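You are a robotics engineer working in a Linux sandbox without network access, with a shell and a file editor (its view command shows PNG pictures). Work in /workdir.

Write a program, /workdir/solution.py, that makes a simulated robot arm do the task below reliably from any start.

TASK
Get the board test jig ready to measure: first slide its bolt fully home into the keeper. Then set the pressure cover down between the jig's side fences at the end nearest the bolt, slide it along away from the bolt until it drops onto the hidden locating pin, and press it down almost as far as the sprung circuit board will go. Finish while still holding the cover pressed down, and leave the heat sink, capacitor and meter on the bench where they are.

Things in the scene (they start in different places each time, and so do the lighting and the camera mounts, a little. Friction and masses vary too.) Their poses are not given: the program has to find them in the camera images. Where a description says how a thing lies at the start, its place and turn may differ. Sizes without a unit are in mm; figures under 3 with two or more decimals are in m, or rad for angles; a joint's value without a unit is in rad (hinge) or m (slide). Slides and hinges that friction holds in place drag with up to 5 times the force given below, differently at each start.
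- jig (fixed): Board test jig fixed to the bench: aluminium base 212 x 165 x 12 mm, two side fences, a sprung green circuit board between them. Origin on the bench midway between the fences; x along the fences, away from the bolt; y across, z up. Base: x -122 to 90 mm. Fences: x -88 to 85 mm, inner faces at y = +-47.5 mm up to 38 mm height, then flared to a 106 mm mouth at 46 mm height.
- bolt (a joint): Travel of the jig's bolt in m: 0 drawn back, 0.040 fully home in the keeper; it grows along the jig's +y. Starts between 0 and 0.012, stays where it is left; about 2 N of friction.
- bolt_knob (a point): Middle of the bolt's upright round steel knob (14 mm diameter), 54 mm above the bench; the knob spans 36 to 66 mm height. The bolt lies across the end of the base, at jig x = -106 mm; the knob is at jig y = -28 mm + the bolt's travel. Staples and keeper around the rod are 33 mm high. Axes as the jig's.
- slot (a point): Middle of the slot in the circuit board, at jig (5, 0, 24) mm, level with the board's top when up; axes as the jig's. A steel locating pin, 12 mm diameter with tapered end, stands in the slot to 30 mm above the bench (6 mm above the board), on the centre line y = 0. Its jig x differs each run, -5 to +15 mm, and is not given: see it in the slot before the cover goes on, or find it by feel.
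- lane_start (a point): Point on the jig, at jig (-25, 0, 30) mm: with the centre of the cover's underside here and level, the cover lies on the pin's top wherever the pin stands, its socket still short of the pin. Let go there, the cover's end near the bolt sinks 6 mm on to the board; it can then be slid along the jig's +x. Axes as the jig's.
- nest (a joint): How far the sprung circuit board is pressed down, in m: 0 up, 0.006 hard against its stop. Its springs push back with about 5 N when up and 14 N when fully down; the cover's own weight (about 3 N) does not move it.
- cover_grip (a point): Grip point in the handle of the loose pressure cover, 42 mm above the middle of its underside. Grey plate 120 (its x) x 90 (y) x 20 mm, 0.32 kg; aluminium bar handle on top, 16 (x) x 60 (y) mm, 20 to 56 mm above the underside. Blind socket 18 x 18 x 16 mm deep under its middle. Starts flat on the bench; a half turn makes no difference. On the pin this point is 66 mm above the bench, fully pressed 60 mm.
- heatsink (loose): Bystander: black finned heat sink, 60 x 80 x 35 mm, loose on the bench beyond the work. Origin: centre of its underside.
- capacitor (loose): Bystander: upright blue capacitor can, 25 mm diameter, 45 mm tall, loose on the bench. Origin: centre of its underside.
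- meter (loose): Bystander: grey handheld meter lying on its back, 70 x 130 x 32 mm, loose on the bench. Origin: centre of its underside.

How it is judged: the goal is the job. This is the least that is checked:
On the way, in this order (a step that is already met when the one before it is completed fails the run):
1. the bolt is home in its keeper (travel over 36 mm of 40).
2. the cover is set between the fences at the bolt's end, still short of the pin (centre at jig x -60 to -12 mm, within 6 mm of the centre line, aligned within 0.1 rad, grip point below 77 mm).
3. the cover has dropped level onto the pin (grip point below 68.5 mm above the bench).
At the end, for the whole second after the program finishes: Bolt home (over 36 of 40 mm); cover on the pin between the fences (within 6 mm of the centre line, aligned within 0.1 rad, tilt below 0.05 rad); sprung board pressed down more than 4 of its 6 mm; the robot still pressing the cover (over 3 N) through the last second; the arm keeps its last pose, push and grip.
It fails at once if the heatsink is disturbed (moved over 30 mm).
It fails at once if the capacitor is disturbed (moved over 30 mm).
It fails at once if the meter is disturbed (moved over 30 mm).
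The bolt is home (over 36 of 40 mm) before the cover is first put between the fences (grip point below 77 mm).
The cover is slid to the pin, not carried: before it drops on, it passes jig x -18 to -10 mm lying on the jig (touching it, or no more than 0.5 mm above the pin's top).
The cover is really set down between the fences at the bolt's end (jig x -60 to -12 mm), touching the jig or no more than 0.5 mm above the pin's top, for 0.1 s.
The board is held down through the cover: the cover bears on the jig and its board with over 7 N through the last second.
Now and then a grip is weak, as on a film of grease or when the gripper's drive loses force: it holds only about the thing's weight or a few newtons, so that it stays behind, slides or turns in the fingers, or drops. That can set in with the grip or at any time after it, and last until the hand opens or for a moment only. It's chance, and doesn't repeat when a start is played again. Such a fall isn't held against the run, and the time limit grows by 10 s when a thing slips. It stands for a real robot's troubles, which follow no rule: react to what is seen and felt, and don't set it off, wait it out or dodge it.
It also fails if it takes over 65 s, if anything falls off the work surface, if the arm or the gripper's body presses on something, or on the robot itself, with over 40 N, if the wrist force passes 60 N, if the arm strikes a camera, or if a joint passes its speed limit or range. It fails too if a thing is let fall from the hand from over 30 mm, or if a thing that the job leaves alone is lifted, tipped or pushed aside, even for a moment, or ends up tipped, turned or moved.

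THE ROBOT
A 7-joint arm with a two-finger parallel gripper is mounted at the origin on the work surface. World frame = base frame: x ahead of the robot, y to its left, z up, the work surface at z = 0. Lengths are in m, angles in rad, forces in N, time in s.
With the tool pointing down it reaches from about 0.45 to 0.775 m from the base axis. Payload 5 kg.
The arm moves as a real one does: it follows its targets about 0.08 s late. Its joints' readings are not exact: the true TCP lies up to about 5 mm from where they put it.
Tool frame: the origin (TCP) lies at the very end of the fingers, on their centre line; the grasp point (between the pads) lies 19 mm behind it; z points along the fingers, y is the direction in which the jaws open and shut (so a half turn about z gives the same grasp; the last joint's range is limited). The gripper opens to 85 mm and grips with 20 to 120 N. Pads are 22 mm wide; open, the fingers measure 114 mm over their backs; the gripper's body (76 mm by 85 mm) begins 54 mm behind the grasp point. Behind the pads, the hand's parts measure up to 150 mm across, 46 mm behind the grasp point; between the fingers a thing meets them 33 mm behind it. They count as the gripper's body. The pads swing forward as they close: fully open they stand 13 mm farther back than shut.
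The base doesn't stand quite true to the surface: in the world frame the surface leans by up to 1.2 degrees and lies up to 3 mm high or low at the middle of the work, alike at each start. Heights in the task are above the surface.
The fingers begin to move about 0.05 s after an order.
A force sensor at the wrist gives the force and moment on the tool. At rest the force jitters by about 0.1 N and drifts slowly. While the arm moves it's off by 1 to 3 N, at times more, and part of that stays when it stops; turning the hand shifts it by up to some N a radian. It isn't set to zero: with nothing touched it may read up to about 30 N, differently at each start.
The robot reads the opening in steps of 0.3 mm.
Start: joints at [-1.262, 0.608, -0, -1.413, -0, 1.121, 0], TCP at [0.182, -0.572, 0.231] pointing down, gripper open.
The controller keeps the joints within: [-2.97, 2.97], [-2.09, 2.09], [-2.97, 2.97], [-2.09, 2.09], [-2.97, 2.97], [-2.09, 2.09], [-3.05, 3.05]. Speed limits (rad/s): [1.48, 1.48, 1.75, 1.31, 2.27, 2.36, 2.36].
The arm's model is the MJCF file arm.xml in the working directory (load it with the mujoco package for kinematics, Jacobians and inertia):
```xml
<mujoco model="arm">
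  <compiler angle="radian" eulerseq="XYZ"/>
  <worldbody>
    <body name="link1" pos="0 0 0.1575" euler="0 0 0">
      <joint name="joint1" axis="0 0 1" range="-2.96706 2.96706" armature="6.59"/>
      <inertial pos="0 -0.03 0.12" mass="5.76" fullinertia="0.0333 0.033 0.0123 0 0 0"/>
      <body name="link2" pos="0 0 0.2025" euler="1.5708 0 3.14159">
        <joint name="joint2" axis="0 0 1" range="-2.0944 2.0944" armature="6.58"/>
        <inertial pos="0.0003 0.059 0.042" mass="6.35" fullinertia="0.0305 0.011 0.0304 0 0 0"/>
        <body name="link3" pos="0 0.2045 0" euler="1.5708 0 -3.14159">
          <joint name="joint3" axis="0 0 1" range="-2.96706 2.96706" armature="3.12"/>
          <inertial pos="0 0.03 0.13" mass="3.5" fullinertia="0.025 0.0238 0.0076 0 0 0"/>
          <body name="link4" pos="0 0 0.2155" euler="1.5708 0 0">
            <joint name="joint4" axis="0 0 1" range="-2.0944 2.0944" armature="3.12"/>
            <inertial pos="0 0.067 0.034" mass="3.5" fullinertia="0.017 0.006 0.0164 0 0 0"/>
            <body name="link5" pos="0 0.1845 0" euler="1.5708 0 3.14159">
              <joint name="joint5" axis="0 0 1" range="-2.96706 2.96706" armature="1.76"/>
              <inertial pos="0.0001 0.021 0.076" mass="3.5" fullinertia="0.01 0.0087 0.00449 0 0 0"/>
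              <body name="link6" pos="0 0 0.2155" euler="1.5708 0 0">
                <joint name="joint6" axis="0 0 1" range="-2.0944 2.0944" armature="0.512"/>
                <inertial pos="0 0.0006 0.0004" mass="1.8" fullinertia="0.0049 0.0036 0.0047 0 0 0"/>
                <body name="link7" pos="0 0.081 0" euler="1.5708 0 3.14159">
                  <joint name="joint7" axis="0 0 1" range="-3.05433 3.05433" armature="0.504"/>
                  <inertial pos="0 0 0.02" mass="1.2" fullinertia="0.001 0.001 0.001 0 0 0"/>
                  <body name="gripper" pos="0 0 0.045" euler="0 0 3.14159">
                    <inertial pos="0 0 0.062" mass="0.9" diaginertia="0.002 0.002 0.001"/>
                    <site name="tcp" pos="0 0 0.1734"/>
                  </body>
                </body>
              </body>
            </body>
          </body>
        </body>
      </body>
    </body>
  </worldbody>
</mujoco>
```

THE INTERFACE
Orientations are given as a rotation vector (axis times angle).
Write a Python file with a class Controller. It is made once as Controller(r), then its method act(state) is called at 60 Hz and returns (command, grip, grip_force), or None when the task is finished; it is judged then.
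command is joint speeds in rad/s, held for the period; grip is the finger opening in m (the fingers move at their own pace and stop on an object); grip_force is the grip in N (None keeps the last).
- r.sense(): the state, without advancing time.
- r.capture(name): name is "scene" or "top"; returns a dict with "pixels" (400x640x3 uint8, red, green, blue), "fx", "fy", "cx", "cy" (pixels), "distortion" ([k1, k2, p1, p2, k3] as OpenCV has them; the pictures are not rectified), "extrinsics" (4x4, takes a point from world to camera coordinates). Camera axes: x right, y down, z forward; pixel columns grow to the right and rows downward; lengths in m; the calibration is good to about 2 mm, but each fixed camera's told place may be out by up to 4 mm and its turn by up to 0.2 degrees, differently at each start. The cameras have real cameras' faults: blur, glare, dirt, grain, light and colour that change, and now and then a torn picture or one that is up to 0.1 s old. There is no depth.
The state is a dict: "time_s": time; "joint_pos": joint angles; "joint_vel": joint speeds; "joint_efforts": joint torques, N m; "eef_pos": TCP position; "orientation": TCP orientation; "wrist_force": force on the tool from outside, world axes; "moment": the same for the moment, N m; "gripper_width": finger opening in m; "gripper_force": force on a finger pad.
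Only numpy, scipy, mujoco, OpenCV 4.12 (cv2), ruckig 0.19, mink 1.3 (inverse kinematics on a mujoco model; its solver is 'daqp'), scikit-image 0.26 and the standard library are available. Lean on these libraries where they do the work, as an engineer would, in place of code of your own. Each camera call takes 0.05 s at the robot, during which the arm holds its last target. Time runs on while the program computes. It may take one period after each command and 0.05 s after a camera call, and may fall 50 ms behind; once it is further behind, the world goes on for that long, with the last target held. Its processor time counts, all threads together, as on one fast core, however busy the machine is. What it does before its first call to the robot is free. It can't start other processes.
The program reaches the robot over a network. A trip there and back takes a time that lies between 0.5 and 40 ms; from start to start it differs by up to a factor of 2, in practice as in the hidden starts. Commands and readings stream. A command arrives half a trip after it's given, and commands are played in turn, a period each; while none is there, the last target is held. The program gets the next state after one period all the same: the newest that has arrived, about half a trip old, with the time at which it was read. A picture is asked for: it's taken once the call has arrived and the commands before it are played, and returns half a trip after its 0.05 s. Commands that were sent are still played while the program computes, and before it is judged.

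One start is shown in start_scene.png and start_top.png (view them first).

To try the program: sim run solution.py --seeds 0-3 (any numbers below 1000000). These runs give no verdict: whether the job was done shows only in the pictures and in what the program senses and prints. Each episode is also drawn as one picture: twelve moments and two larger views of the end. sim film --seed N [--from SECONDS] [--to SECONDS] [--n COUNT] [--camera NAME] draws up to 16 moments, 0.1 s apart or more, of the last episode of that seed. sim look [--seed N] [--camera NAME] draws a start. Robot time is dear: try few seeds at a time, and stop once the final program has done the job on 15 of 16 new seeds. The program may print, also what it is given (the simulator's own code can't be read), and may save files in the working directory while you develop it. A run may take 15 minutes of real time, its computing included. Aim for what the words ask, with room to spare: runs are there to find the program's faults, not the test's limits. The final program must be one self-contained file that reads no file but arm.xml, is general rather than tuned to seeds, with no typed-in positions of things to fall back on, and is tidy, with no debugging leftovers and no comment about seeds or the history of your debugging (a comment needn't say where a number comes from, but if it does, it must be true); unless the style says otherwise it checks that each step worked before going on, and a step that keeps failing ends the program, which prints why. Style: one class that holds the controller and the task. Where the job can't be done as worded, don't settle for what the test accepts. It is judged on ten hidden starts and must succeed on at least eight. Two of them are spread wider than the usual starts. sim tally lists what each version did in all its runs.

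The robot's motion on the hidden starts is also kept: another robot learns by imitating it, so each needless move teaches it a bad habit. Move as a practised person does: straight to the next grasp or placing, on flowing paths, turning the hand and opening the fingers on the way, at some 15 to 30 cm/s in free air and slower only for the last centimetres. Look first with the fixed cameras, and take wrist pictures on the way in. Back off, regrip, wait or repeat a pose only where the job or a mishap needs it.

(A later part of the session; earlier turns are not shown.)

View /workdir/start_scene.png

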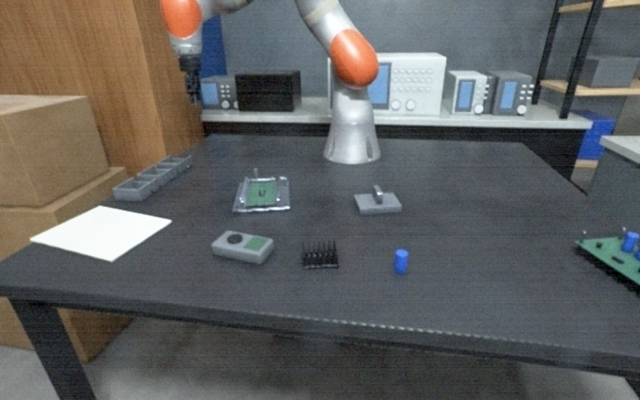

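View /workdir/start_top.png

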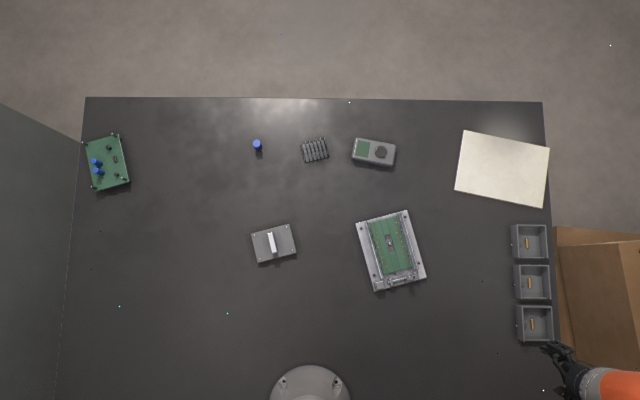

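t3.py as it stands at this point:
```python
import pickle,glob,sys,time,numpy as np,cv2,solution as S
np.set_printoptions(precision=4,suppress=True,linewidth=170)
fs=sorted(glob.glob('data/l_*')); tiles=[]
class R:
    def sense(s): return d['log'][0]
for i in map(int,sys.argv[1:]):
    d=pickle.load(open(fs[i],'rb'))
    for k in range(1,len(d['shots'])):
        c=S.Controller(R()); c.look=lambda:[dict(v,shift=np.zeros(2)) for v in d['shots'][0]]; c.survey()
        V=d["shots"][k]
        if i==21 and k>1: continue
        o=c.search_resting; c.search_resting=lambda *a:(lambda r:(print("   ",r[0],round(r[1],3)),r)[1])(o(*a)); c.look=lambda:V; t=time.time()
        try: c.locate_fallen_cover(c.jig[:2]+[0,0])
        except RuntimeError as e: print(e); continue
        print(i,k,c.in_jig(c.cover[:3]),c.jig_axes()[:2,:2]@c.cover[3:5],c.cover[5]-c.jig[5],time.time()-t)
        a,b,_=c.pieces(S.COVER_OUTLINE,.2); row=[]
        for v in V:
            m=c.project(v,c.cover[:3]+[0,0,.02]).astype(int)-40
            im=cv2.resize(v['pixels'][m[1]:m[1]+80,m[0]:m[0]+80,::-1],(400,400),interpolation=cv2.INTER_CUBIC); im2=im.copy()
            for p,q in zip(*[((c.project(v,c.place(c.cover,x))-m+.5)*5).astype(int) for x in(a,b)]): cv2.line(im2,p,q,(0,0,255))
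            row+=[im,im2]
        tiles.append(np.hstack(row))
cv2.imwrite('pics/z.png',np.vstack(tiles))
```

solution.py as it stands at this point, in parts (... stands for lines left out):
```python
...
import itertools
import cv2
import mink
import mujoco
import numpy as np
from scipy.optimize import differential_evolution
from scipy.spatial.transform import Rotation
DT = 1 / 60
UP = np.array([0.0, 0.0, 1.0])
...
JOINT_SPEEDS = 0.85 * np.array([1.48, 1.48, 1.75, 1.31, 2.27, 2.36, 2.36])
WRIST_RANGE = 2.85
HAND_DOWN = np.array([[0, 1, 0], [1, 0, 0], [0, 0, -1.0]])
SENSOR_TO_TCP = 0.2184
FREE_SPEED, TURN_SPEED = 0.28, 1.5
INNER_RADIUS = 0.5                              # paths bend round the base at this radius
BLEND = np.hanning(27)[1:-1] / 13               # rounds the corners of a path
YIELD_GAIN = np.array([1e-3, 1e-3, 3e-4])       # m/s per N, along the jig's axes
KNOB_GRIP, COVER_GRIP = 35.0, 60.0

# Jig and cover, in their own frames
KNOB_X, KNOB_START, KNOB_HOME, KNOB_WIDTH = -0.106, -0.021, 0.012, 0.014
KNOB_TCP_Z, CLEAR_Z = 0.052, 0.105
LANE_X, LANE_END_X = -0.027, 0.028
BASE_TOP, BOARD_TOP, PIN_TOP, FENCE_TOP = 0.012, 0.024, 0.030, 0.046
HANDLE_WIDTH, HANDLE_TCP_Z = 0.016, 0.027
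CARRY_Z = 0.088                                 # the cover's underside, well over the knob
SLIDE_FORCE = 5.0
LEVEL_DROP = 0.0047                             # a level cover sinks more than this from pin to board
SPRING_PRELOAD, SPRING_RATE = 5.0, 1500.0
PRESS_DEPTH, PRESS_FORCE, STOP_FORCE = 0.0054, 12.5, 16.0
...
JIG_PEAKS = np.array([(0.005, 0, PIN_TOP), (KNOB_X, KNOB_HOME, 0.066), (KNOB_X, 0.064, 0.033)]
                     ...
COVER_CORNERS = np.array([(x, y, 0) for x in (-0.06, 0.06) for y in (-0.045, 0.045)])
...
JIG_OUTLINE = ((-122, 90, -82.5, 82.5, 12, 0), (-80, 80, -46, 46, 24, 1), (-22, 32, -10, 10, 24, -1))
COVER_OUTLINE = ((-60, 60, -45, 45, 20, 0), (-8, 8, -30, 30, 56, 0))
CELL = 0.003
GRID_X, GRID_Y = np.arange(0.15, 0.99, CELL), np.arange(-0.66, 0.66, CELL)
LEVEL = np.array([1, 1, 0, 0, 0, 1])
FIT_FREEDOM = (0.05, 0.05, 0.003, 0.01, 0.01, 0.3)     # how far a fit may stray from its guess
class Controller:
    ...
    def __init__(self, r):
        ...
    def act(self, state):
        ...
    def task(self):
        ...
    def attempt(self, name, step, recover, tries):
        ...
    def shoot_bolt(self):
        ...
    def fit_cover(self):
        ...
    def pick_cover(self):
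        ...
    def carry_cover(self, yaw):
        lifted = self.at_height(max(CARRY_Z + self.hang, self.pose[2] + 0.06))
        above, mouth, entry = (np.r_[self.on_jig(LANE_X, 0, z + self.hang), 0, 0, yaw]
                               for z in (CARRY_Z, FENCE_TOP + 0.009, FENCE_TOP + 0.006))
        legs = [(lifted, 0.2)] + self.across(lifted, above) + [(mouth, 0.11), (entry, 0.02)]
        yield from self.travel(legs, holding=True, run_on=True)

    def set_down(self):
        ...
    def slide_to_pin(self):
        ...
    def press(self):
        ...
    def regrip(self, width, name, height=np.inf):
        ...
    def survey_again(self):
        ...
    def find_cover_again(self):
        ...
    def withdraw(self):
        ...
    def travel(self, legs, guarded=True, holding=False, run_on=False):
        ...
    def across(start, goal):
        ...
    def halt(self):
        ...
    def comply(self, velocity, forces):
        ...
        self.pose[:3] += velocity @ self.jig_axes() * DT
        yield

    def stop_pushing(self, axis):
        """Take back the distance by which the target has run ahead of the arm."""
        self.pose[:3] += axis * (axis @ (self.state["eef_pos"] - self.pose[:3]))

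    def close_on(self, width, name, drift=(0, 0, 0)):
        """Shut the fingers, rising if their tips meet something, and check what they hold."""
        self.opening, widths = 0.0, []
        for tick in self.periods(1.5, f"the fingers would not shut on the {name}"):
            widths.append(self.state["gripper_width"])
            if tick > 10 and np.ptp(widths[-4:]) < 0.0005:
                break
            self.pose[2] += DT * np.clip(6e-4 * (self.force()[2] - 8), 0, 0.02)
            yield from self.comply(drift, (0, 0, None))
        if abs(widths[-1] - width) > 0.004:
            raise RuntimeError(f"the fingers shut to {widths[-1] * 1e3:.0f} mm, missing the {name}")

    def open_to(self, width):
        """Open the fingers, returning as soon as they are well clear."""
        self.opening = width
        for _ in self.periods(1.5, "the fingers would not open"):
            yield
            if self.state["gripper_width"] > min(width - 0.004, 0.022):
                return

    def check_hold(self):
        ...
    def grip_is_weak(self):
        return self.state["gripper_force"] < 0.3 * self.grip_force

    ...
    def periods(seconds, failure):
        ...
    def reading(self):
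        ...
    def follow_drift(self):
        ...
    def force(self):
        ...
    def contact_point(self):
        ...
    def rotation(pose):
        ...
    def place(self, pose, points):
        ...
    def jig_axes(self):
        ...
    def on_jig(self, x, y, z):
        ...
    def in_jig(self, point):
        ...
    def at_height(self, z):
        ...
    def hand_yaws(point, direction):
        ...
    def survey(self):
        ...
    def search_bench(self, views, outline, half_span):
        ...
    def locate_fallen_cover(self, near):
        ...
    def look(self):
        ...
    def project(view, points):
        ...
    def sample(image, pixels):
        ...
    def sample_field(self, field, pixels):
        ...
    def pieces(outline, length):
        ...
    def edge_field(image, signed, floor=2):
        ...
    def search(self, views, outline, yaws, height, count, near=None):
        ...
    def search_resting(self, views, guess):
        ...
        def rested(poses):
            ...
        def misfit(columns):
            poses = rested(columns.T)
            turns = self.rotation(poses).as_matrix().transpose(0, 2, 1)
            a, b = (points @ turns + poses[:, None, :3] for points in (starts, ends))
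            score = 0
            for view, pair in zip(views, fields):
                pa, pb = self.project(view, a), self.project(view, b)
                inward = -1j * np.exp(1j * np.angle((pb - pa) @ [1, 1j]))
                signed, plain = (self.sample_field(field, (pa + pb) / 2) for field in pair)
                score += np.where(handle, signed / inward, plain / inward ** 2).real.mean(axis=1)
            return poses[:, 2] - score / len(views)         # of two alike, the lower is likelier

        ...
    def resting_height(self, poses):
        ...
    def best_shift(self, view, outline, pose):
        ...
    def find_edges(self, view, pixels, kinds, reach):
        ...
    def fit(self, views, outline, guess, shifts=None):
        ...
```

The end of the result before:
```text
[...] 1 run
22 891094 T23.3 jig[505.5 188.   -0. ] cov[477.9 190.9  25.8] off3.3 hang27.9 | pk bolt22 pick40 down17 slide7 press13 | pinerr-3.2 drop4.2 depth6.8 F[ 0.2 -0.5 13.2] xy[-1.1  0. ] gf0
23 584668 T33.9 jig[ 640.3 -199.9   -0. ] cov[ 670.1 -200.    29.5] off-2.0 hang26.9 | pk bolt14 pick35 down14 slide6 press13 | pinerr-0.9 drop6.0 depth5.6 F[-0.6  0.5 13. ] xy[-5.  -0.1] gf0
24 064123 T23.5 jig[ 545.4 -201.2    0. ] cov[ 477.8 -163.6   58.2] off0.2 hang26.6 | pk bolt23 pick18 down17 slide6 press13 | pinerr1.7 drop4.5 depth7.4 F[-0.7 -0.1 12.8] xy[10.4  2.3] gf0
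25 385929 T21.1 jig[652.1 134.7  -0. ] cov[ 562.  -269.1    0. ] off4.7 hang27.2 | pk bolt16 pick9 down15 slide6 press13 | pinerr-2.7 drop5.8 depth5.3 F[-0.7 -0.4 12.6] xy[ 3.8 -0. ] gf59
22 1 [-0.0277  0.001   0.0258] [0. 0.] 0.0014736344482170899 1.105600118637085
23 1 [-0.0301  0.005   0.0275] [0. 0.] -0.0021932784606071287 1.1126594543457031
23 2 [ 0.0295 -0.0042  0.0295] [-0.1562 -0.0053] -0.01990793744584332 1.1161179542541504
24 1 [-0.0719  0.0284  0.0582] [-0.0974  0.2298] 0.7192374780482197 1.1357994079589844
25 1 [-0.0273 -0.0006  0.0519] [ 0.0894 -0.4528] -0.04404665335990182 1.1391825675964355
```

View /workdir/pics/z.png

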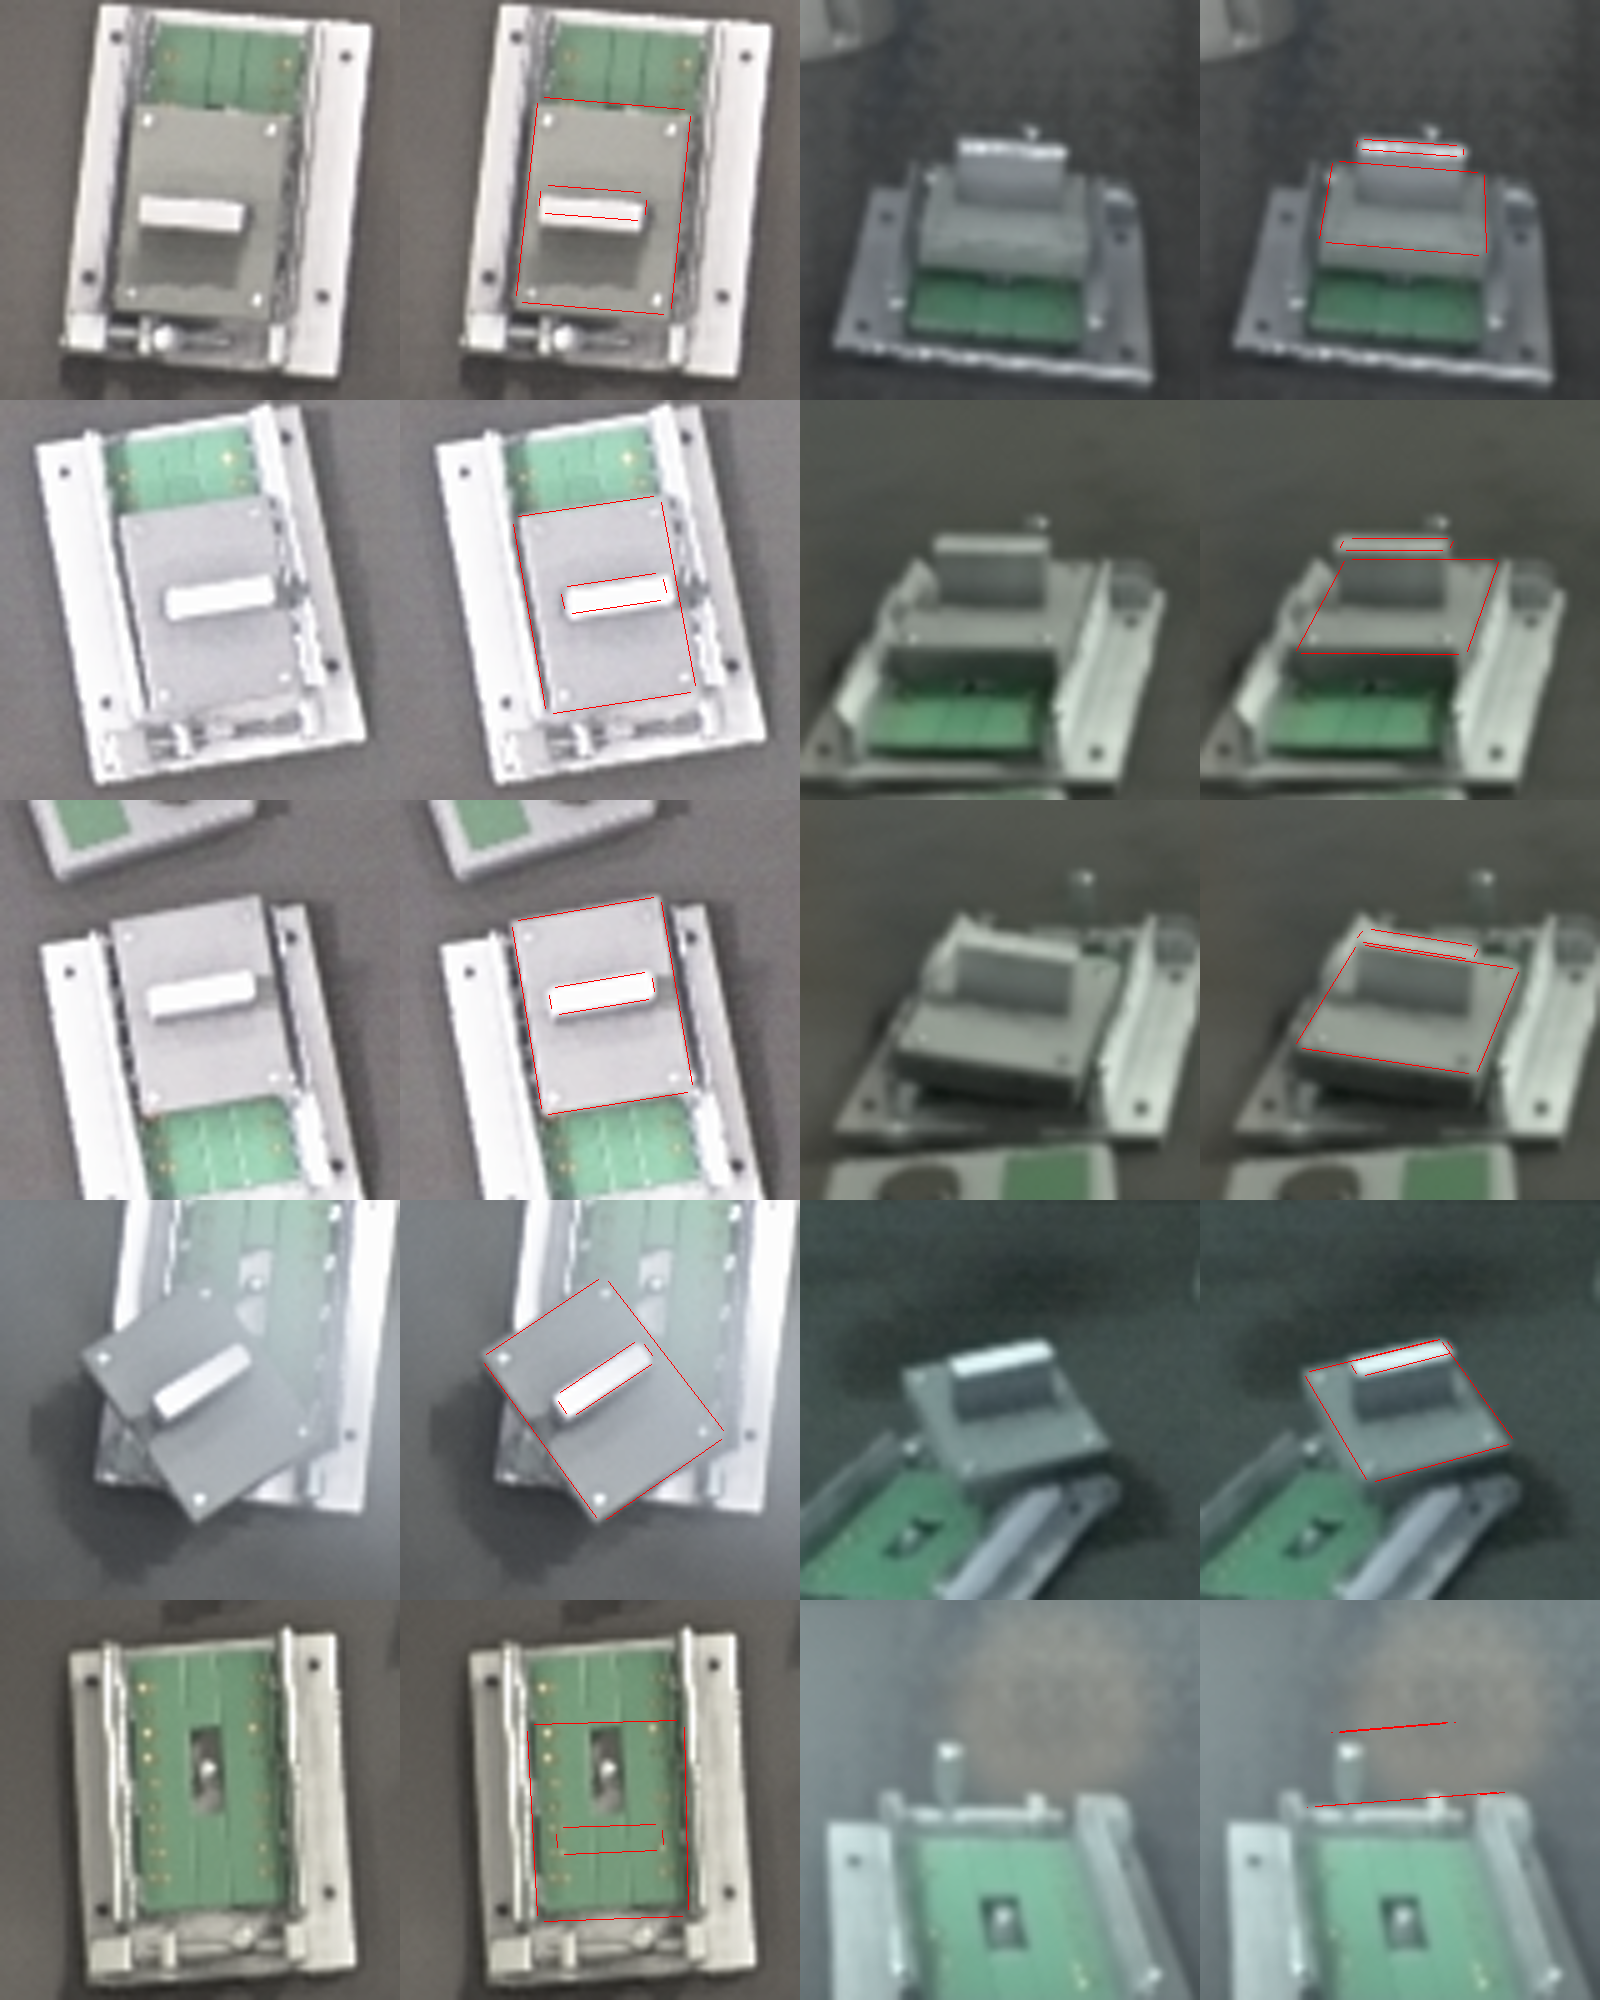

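```bash
cd /workdir; python pl.py 23 14 22 a; python pl.py 22 15.5 24 b
```

View /workdir/pics/pa.png

View /workdir/pics/pb.png

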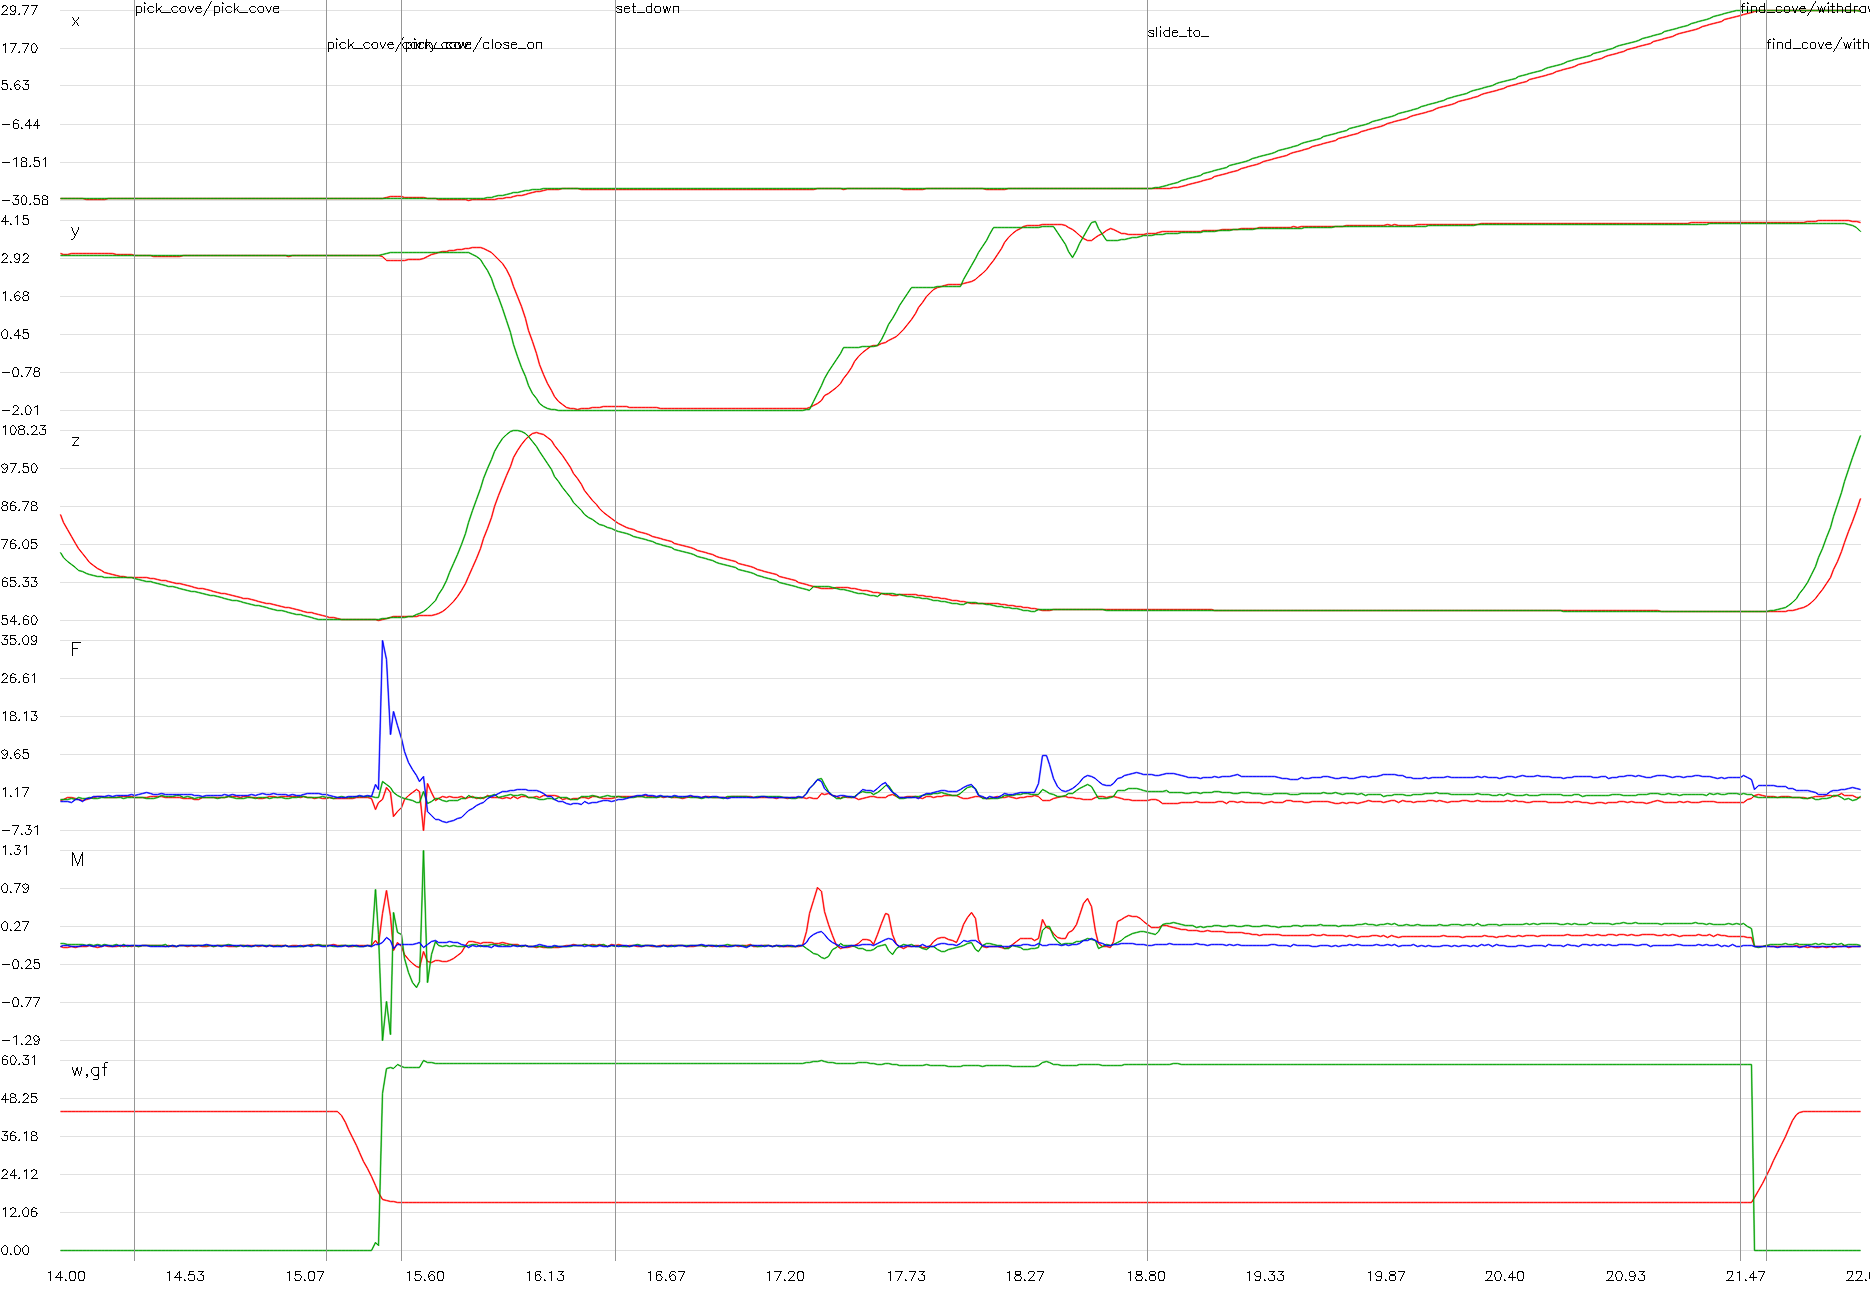

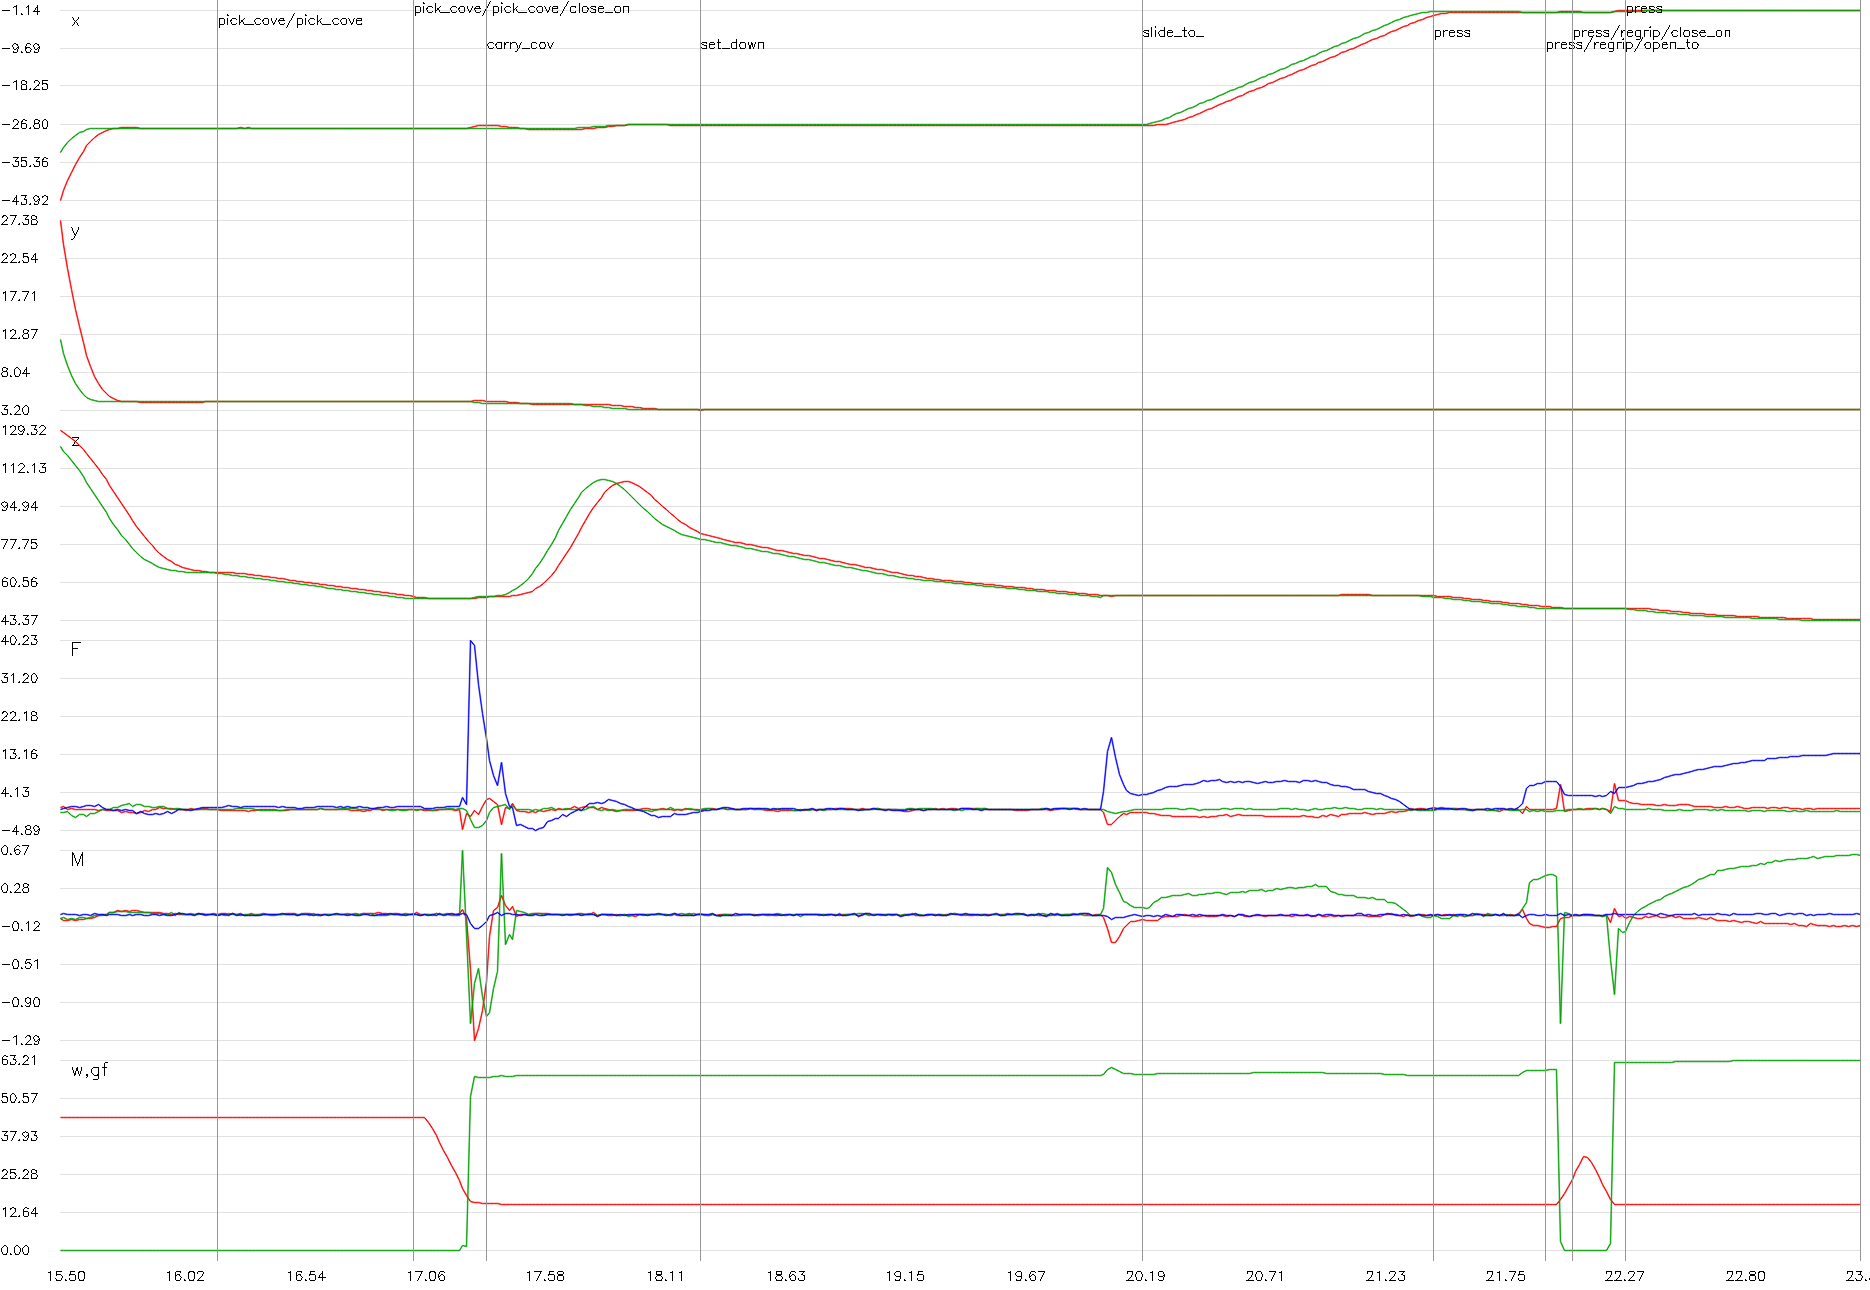

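```bash
cd /workdir; cp edh.py ed.py; cat >> ed.py <<'E'
between("    def close_on","    def open_to",'''    def close_on(self, width, name, drift=(0, 0, 0)):
        """Shut the fingers gently, rising if their tips meet something; check, then tighten."""
        firm, widths = self.grip_force, []
        self.opening, self.grip_force = 0.0, GENTLE_GRIP
        for tick in self.periods(1.5, f"the fingers would not shut on the {name}"):
            widths.append(self.state["gripper_width"])
            if tick > 10 and np.ptp(widths[-4:]) < 0.0005:
                break
            self.pose[2] += DT * np.clip(6e-4 * (self.force()[2] - 8), 0, 0.02)
            yield from self.comply(drift, (0, 0, None))
        if abs(widths[-1] - width) > 0.004:
            raise RuntimeError(f"the fingers shut to {widths[-1] * 1e3:.0f} mm, missing the {name}")
        self.grip_force = firm

''')
rep("KNOB_GRIP, COVER_GRIP = 35.0, 60.0","GENTLE_GRIP, KNOB_GRIP, COVER_GRIP = 25.0, 35.0, 60.0")
rep("< 0.3 * self.grip_force","< 0.6 * GENTLE_GRIP")
between("        above, mouth, entry =","        yield from self.travel(legs, holding",'''        above, near, mouth, entry = (np.r_[self.on_jig(LANE_X, 0, z + self.hang), 0, 0, yaw]
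                                     for z in (CARRY_Z, *(FENCE_TOP + np.array([0.026, 0.009, 0.006]))))
        legs = [(lifted, 0.2)] + self.across(lifted, above) + [(near, 0.11), (mouth, 0.06), (entry, 0.02)]
''')
rep("            return poses[:, 2] - score / len(views)         # of two alike, the lower is likelier",
"            unlikely = poses[:, 2] + 0.1 * np.hypot(poses[:, 3], poses[:, 4])      # lying high or steep\n            return unlikely - score / len(views)")
open('solution.py','w').write(s)
E
python ed.py; python t3.py 16 20 21 22 23 24 25 | awk '/^   /{printf "%s ",$NF; next}{print}'
cat > t5.py <<'E'
import pickle,glob,numpy as np,solution as S
fs=sorted(glob.glob('data/l_*'))
for i,f in enumerate(fs[2:],2):
    d=pickle.load(open(f,'rb')); L=d['log'][:-1]; r=np.abs([l['cmd'] for l in L])/(S.JOINT_SPEEDS/.85); k,j=np.unravel_index(r.argmax(),r.shape)
    q=np.abs([l['joint_pos'] for l in L]).max(0)
    class R:
        def sense(s): return L[0]
    c=S.Controller(R()); V=[dict(v,shift=np.zeros(2)) for v in d['shots'][0]]; c.look=lambda:V; sc=[]; o=c.search
    c.search=lambda *a:(lambda x:(sc.append([round(float(y[1]),2) for y in x]),x)[1])(o(*a)); c.survey()
    print(i,round(r.max(),2),j+1,L[k]['ph'],round(L[k]['time_s'],1),q[[3,5,6]].round(2),sc,round(c.search_resting(V,c.cover)[1],2),c.shifts.ravel().round(1))
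E
python t5.py
```

```text
0.613 0.614 0.412 0.607 0.412 16 1 [ 0.0251 -0.0005  0.0303] [0. 0.] -0.0037605648697507515 1.135467767715454
0.629 0.628 0.417 0.628 0.417 16 2 [0.0226 0.002  0.0334] [0. 0.] -0.013164617152072247 1.1714410781860352
0.518 0.751 0.356 0.751 0.518 20 1 [-0.0283  0.0177  0.0353] [0.2706 0.0178] 0.009972353371128687 1.1498711109161377
0.582 0.582 0.504 0.582 0.504 21 1 [-0.0277  0.0011  0.0258] [0. 0.] 0.003124245764317121 1.1505353450775146
0.577 0.577 0.5 0.577 0.492 22 1 [-0.0277  0.001   0.0258] [0. 0.] 0.0015815894377314843 1.1823046207427979
0.458 0.586 0.457 0.586 0.449 23 1 [-0.0311  0.0068  0.028 ] [0. 0.] -0.008400686052513984 1.1578004360198975
0.395 0.76 0.409 0.76 0.41 23 2 [ 0.0293 -0.0042  0.0293] [-0.1525 -0.005 ] -0.019366688819204586 1.1665513515472412
0.197 0.379 0.606 0.321 0.606 24 1 [-0.0719  0.0284  0.0581] [-0.0969  0.2281] 0.7180907992461971 1.1745693683624268
0.341 0.341 0.244 0.341 0.326 25 1 [-0.0283 -0.0058  0.028 ] [0. 0.] -0.015613849828253756 1.1729156970977783
2 0.59 7 carry_cov/travel 8.3 [1.88 1.12 1.84] [[0.87, 0.45], [0.86, 0.52]] 0.84 [0.4 0.3 0.4 0.7]
3 0.52 4 shoot_bol/travel 0.8 [1.82 1.12 2.17] [[0.85, 0.45], [0.87, 0.52]] 0.82 [0.1 0.3 0.1 0.3]
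4 0.43 4 shoot_bol/travel 0.8 [1.83 1.12 2.04] [[0.81, 0.43], [0.86, 0.48]] 0.81 [-1.   0.9 -0.9  1. ]
5 0.7 7 pick_cove/travel 6.7 [1.99 1.12 1.3 ] [[0.85, 0.44], [0.8, 0.47]] 0.83 [-0.3 -0.1 -0.3 -0.7]
6 0.64 7 carry_cov/travel 11.1 [1.9  1.12 2.33] [[0.87, 0.54], [0.81, 0.49]] 0.72 [-0.6 -0.5 -0.5 -0.7]
7 0.5 4 pick_cove/travel 6.1 [1.85 1.12 1.1 ] [[0.89, 0.47], [0.91, 0.53]] 0.86 [0.7 0.1 0.6 0.4]
8 0.56 4 shoot_bol/travel 0.8 [1.82 1.12 0.9 ] [[0.93, 0.45], [0.93, 0.57]] 0.89 [0.9 0.5 0.7 0.1]
9 0.5 4 pick_cove/travel 6.1 [1.81 1.12 1.1 ] [[0.84, 0.38], [0.88, 0.48]] 0.88 [0.2 0.2 0.2 0.3]
10 0.67 7 pick_cove/travel 5.2 [2.04 1.12 1.65] [[0.88, 0.56], [0.84, 0.5]] 0.79 [-0.7  0.4 -0.6  0.7]
11 0.67 7 carry_cov/travel 10.0 [1.82 1.12 1.96] [[0.91, 0.49], [0.79, 0.5]] 0.76 [-0.2 -0.  -0.1  0.3]
12 0.59 7 carry_cov/travel 8.4 [1.89 1.12 1.88] [[0.87, 0.52], [0.87, 0.55]] 0.85 [0.7 0.2 0.6 0.6]
13 0.61 4 pick_cove/travel 6.5 [2.01 1.12 1.65] [[0.84, 0.48], [0.83, 0.5]] 0.86 [0.5 0.5 0.3 0.6]
14 0.57 4 shoot_bol/travel 0.8 [1.99 1.12 1.83] [[0.88, 0.51], [0.89, 0.5]] 0.85 [0.5 0.6 0.4 0.5]
15 0.51 7 carry_cov 8.5 [1.63 1.12 1.95] [[0.8, 0.44], [0.84, 0.43]] 0.84 [-0.2 -0.1 -0.3 -0.6]
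16 0.85 7 pick_cove/pick_cove/travel 5.5 [2.03 1.12 1.88] [[0.84, 0.51], [0.8, 0.47]] 0.81 [-0.7  0.2 -0.7 -0.2]
17 0.42 4 carry_cov 10.1 [1.73 1.12 2.29] [[0.84, 0.4], [0.84, 0.49]] 0.85 [0.4 0.1 0.3 0.5]
18 0.85 7 pick_cove/pick_cove/travel 5.4 [2.03 1.12 1.6 ] [[0.84, 0.51], [0.8, 0.47]] 0.81 [-0.7  0.2 -0.7 -0.2]
19 0.85 4 carry_cov 18.5 [1.76 1.16 1.02] [[0.83, 0.44], [0.87, 0.41]] 0.86 [-0.1  0.3 -0.2  0. ]
20 0.74 5 carry_cov 20.9 [1.93 1.12 2.41] [[0.87, 0.43], [0.85, 0.53]] 0.83 [0.2 0.4 0.1 0.3]
21 0.6 4 shoot_bol/travel 0.8 [2.02 1.12 1.12] [[0.93, 0.55], [0.89, 0.55]] 0.87 [ 0.9 -0.   0.9  0.1]
22 0.6 4 shoot_bol/travel 0.8 [2.02 1.12 1.14] [[0.93, 0.55], [0.89, 0.55]] 0.87 [ 0.9 -0.   0.9  0.1]
23 0.5 4 find_cove/withdraw/travel 22.3 [1.67 1.12 1.34] [[0.87, 0.44], [0.93, 0.49]] 0.91 [0.8 0.3 0.7 0.9]
24 0.63 7 pick_cove/pick_cove/travel 5.8 [1.91 1.13 1.47] [[0.85, 0.48], [0.83, 0.49]] 0.78 [ 1.  -0.2  0.9  0.2]
25 0.65 7 carry_cov 15.0 [1.82 1.12 1.7 ] [[0.86, 0.53], [0.83, 0.45]] 0.81 [-0.8  0.2 -0.6  0.2]
```

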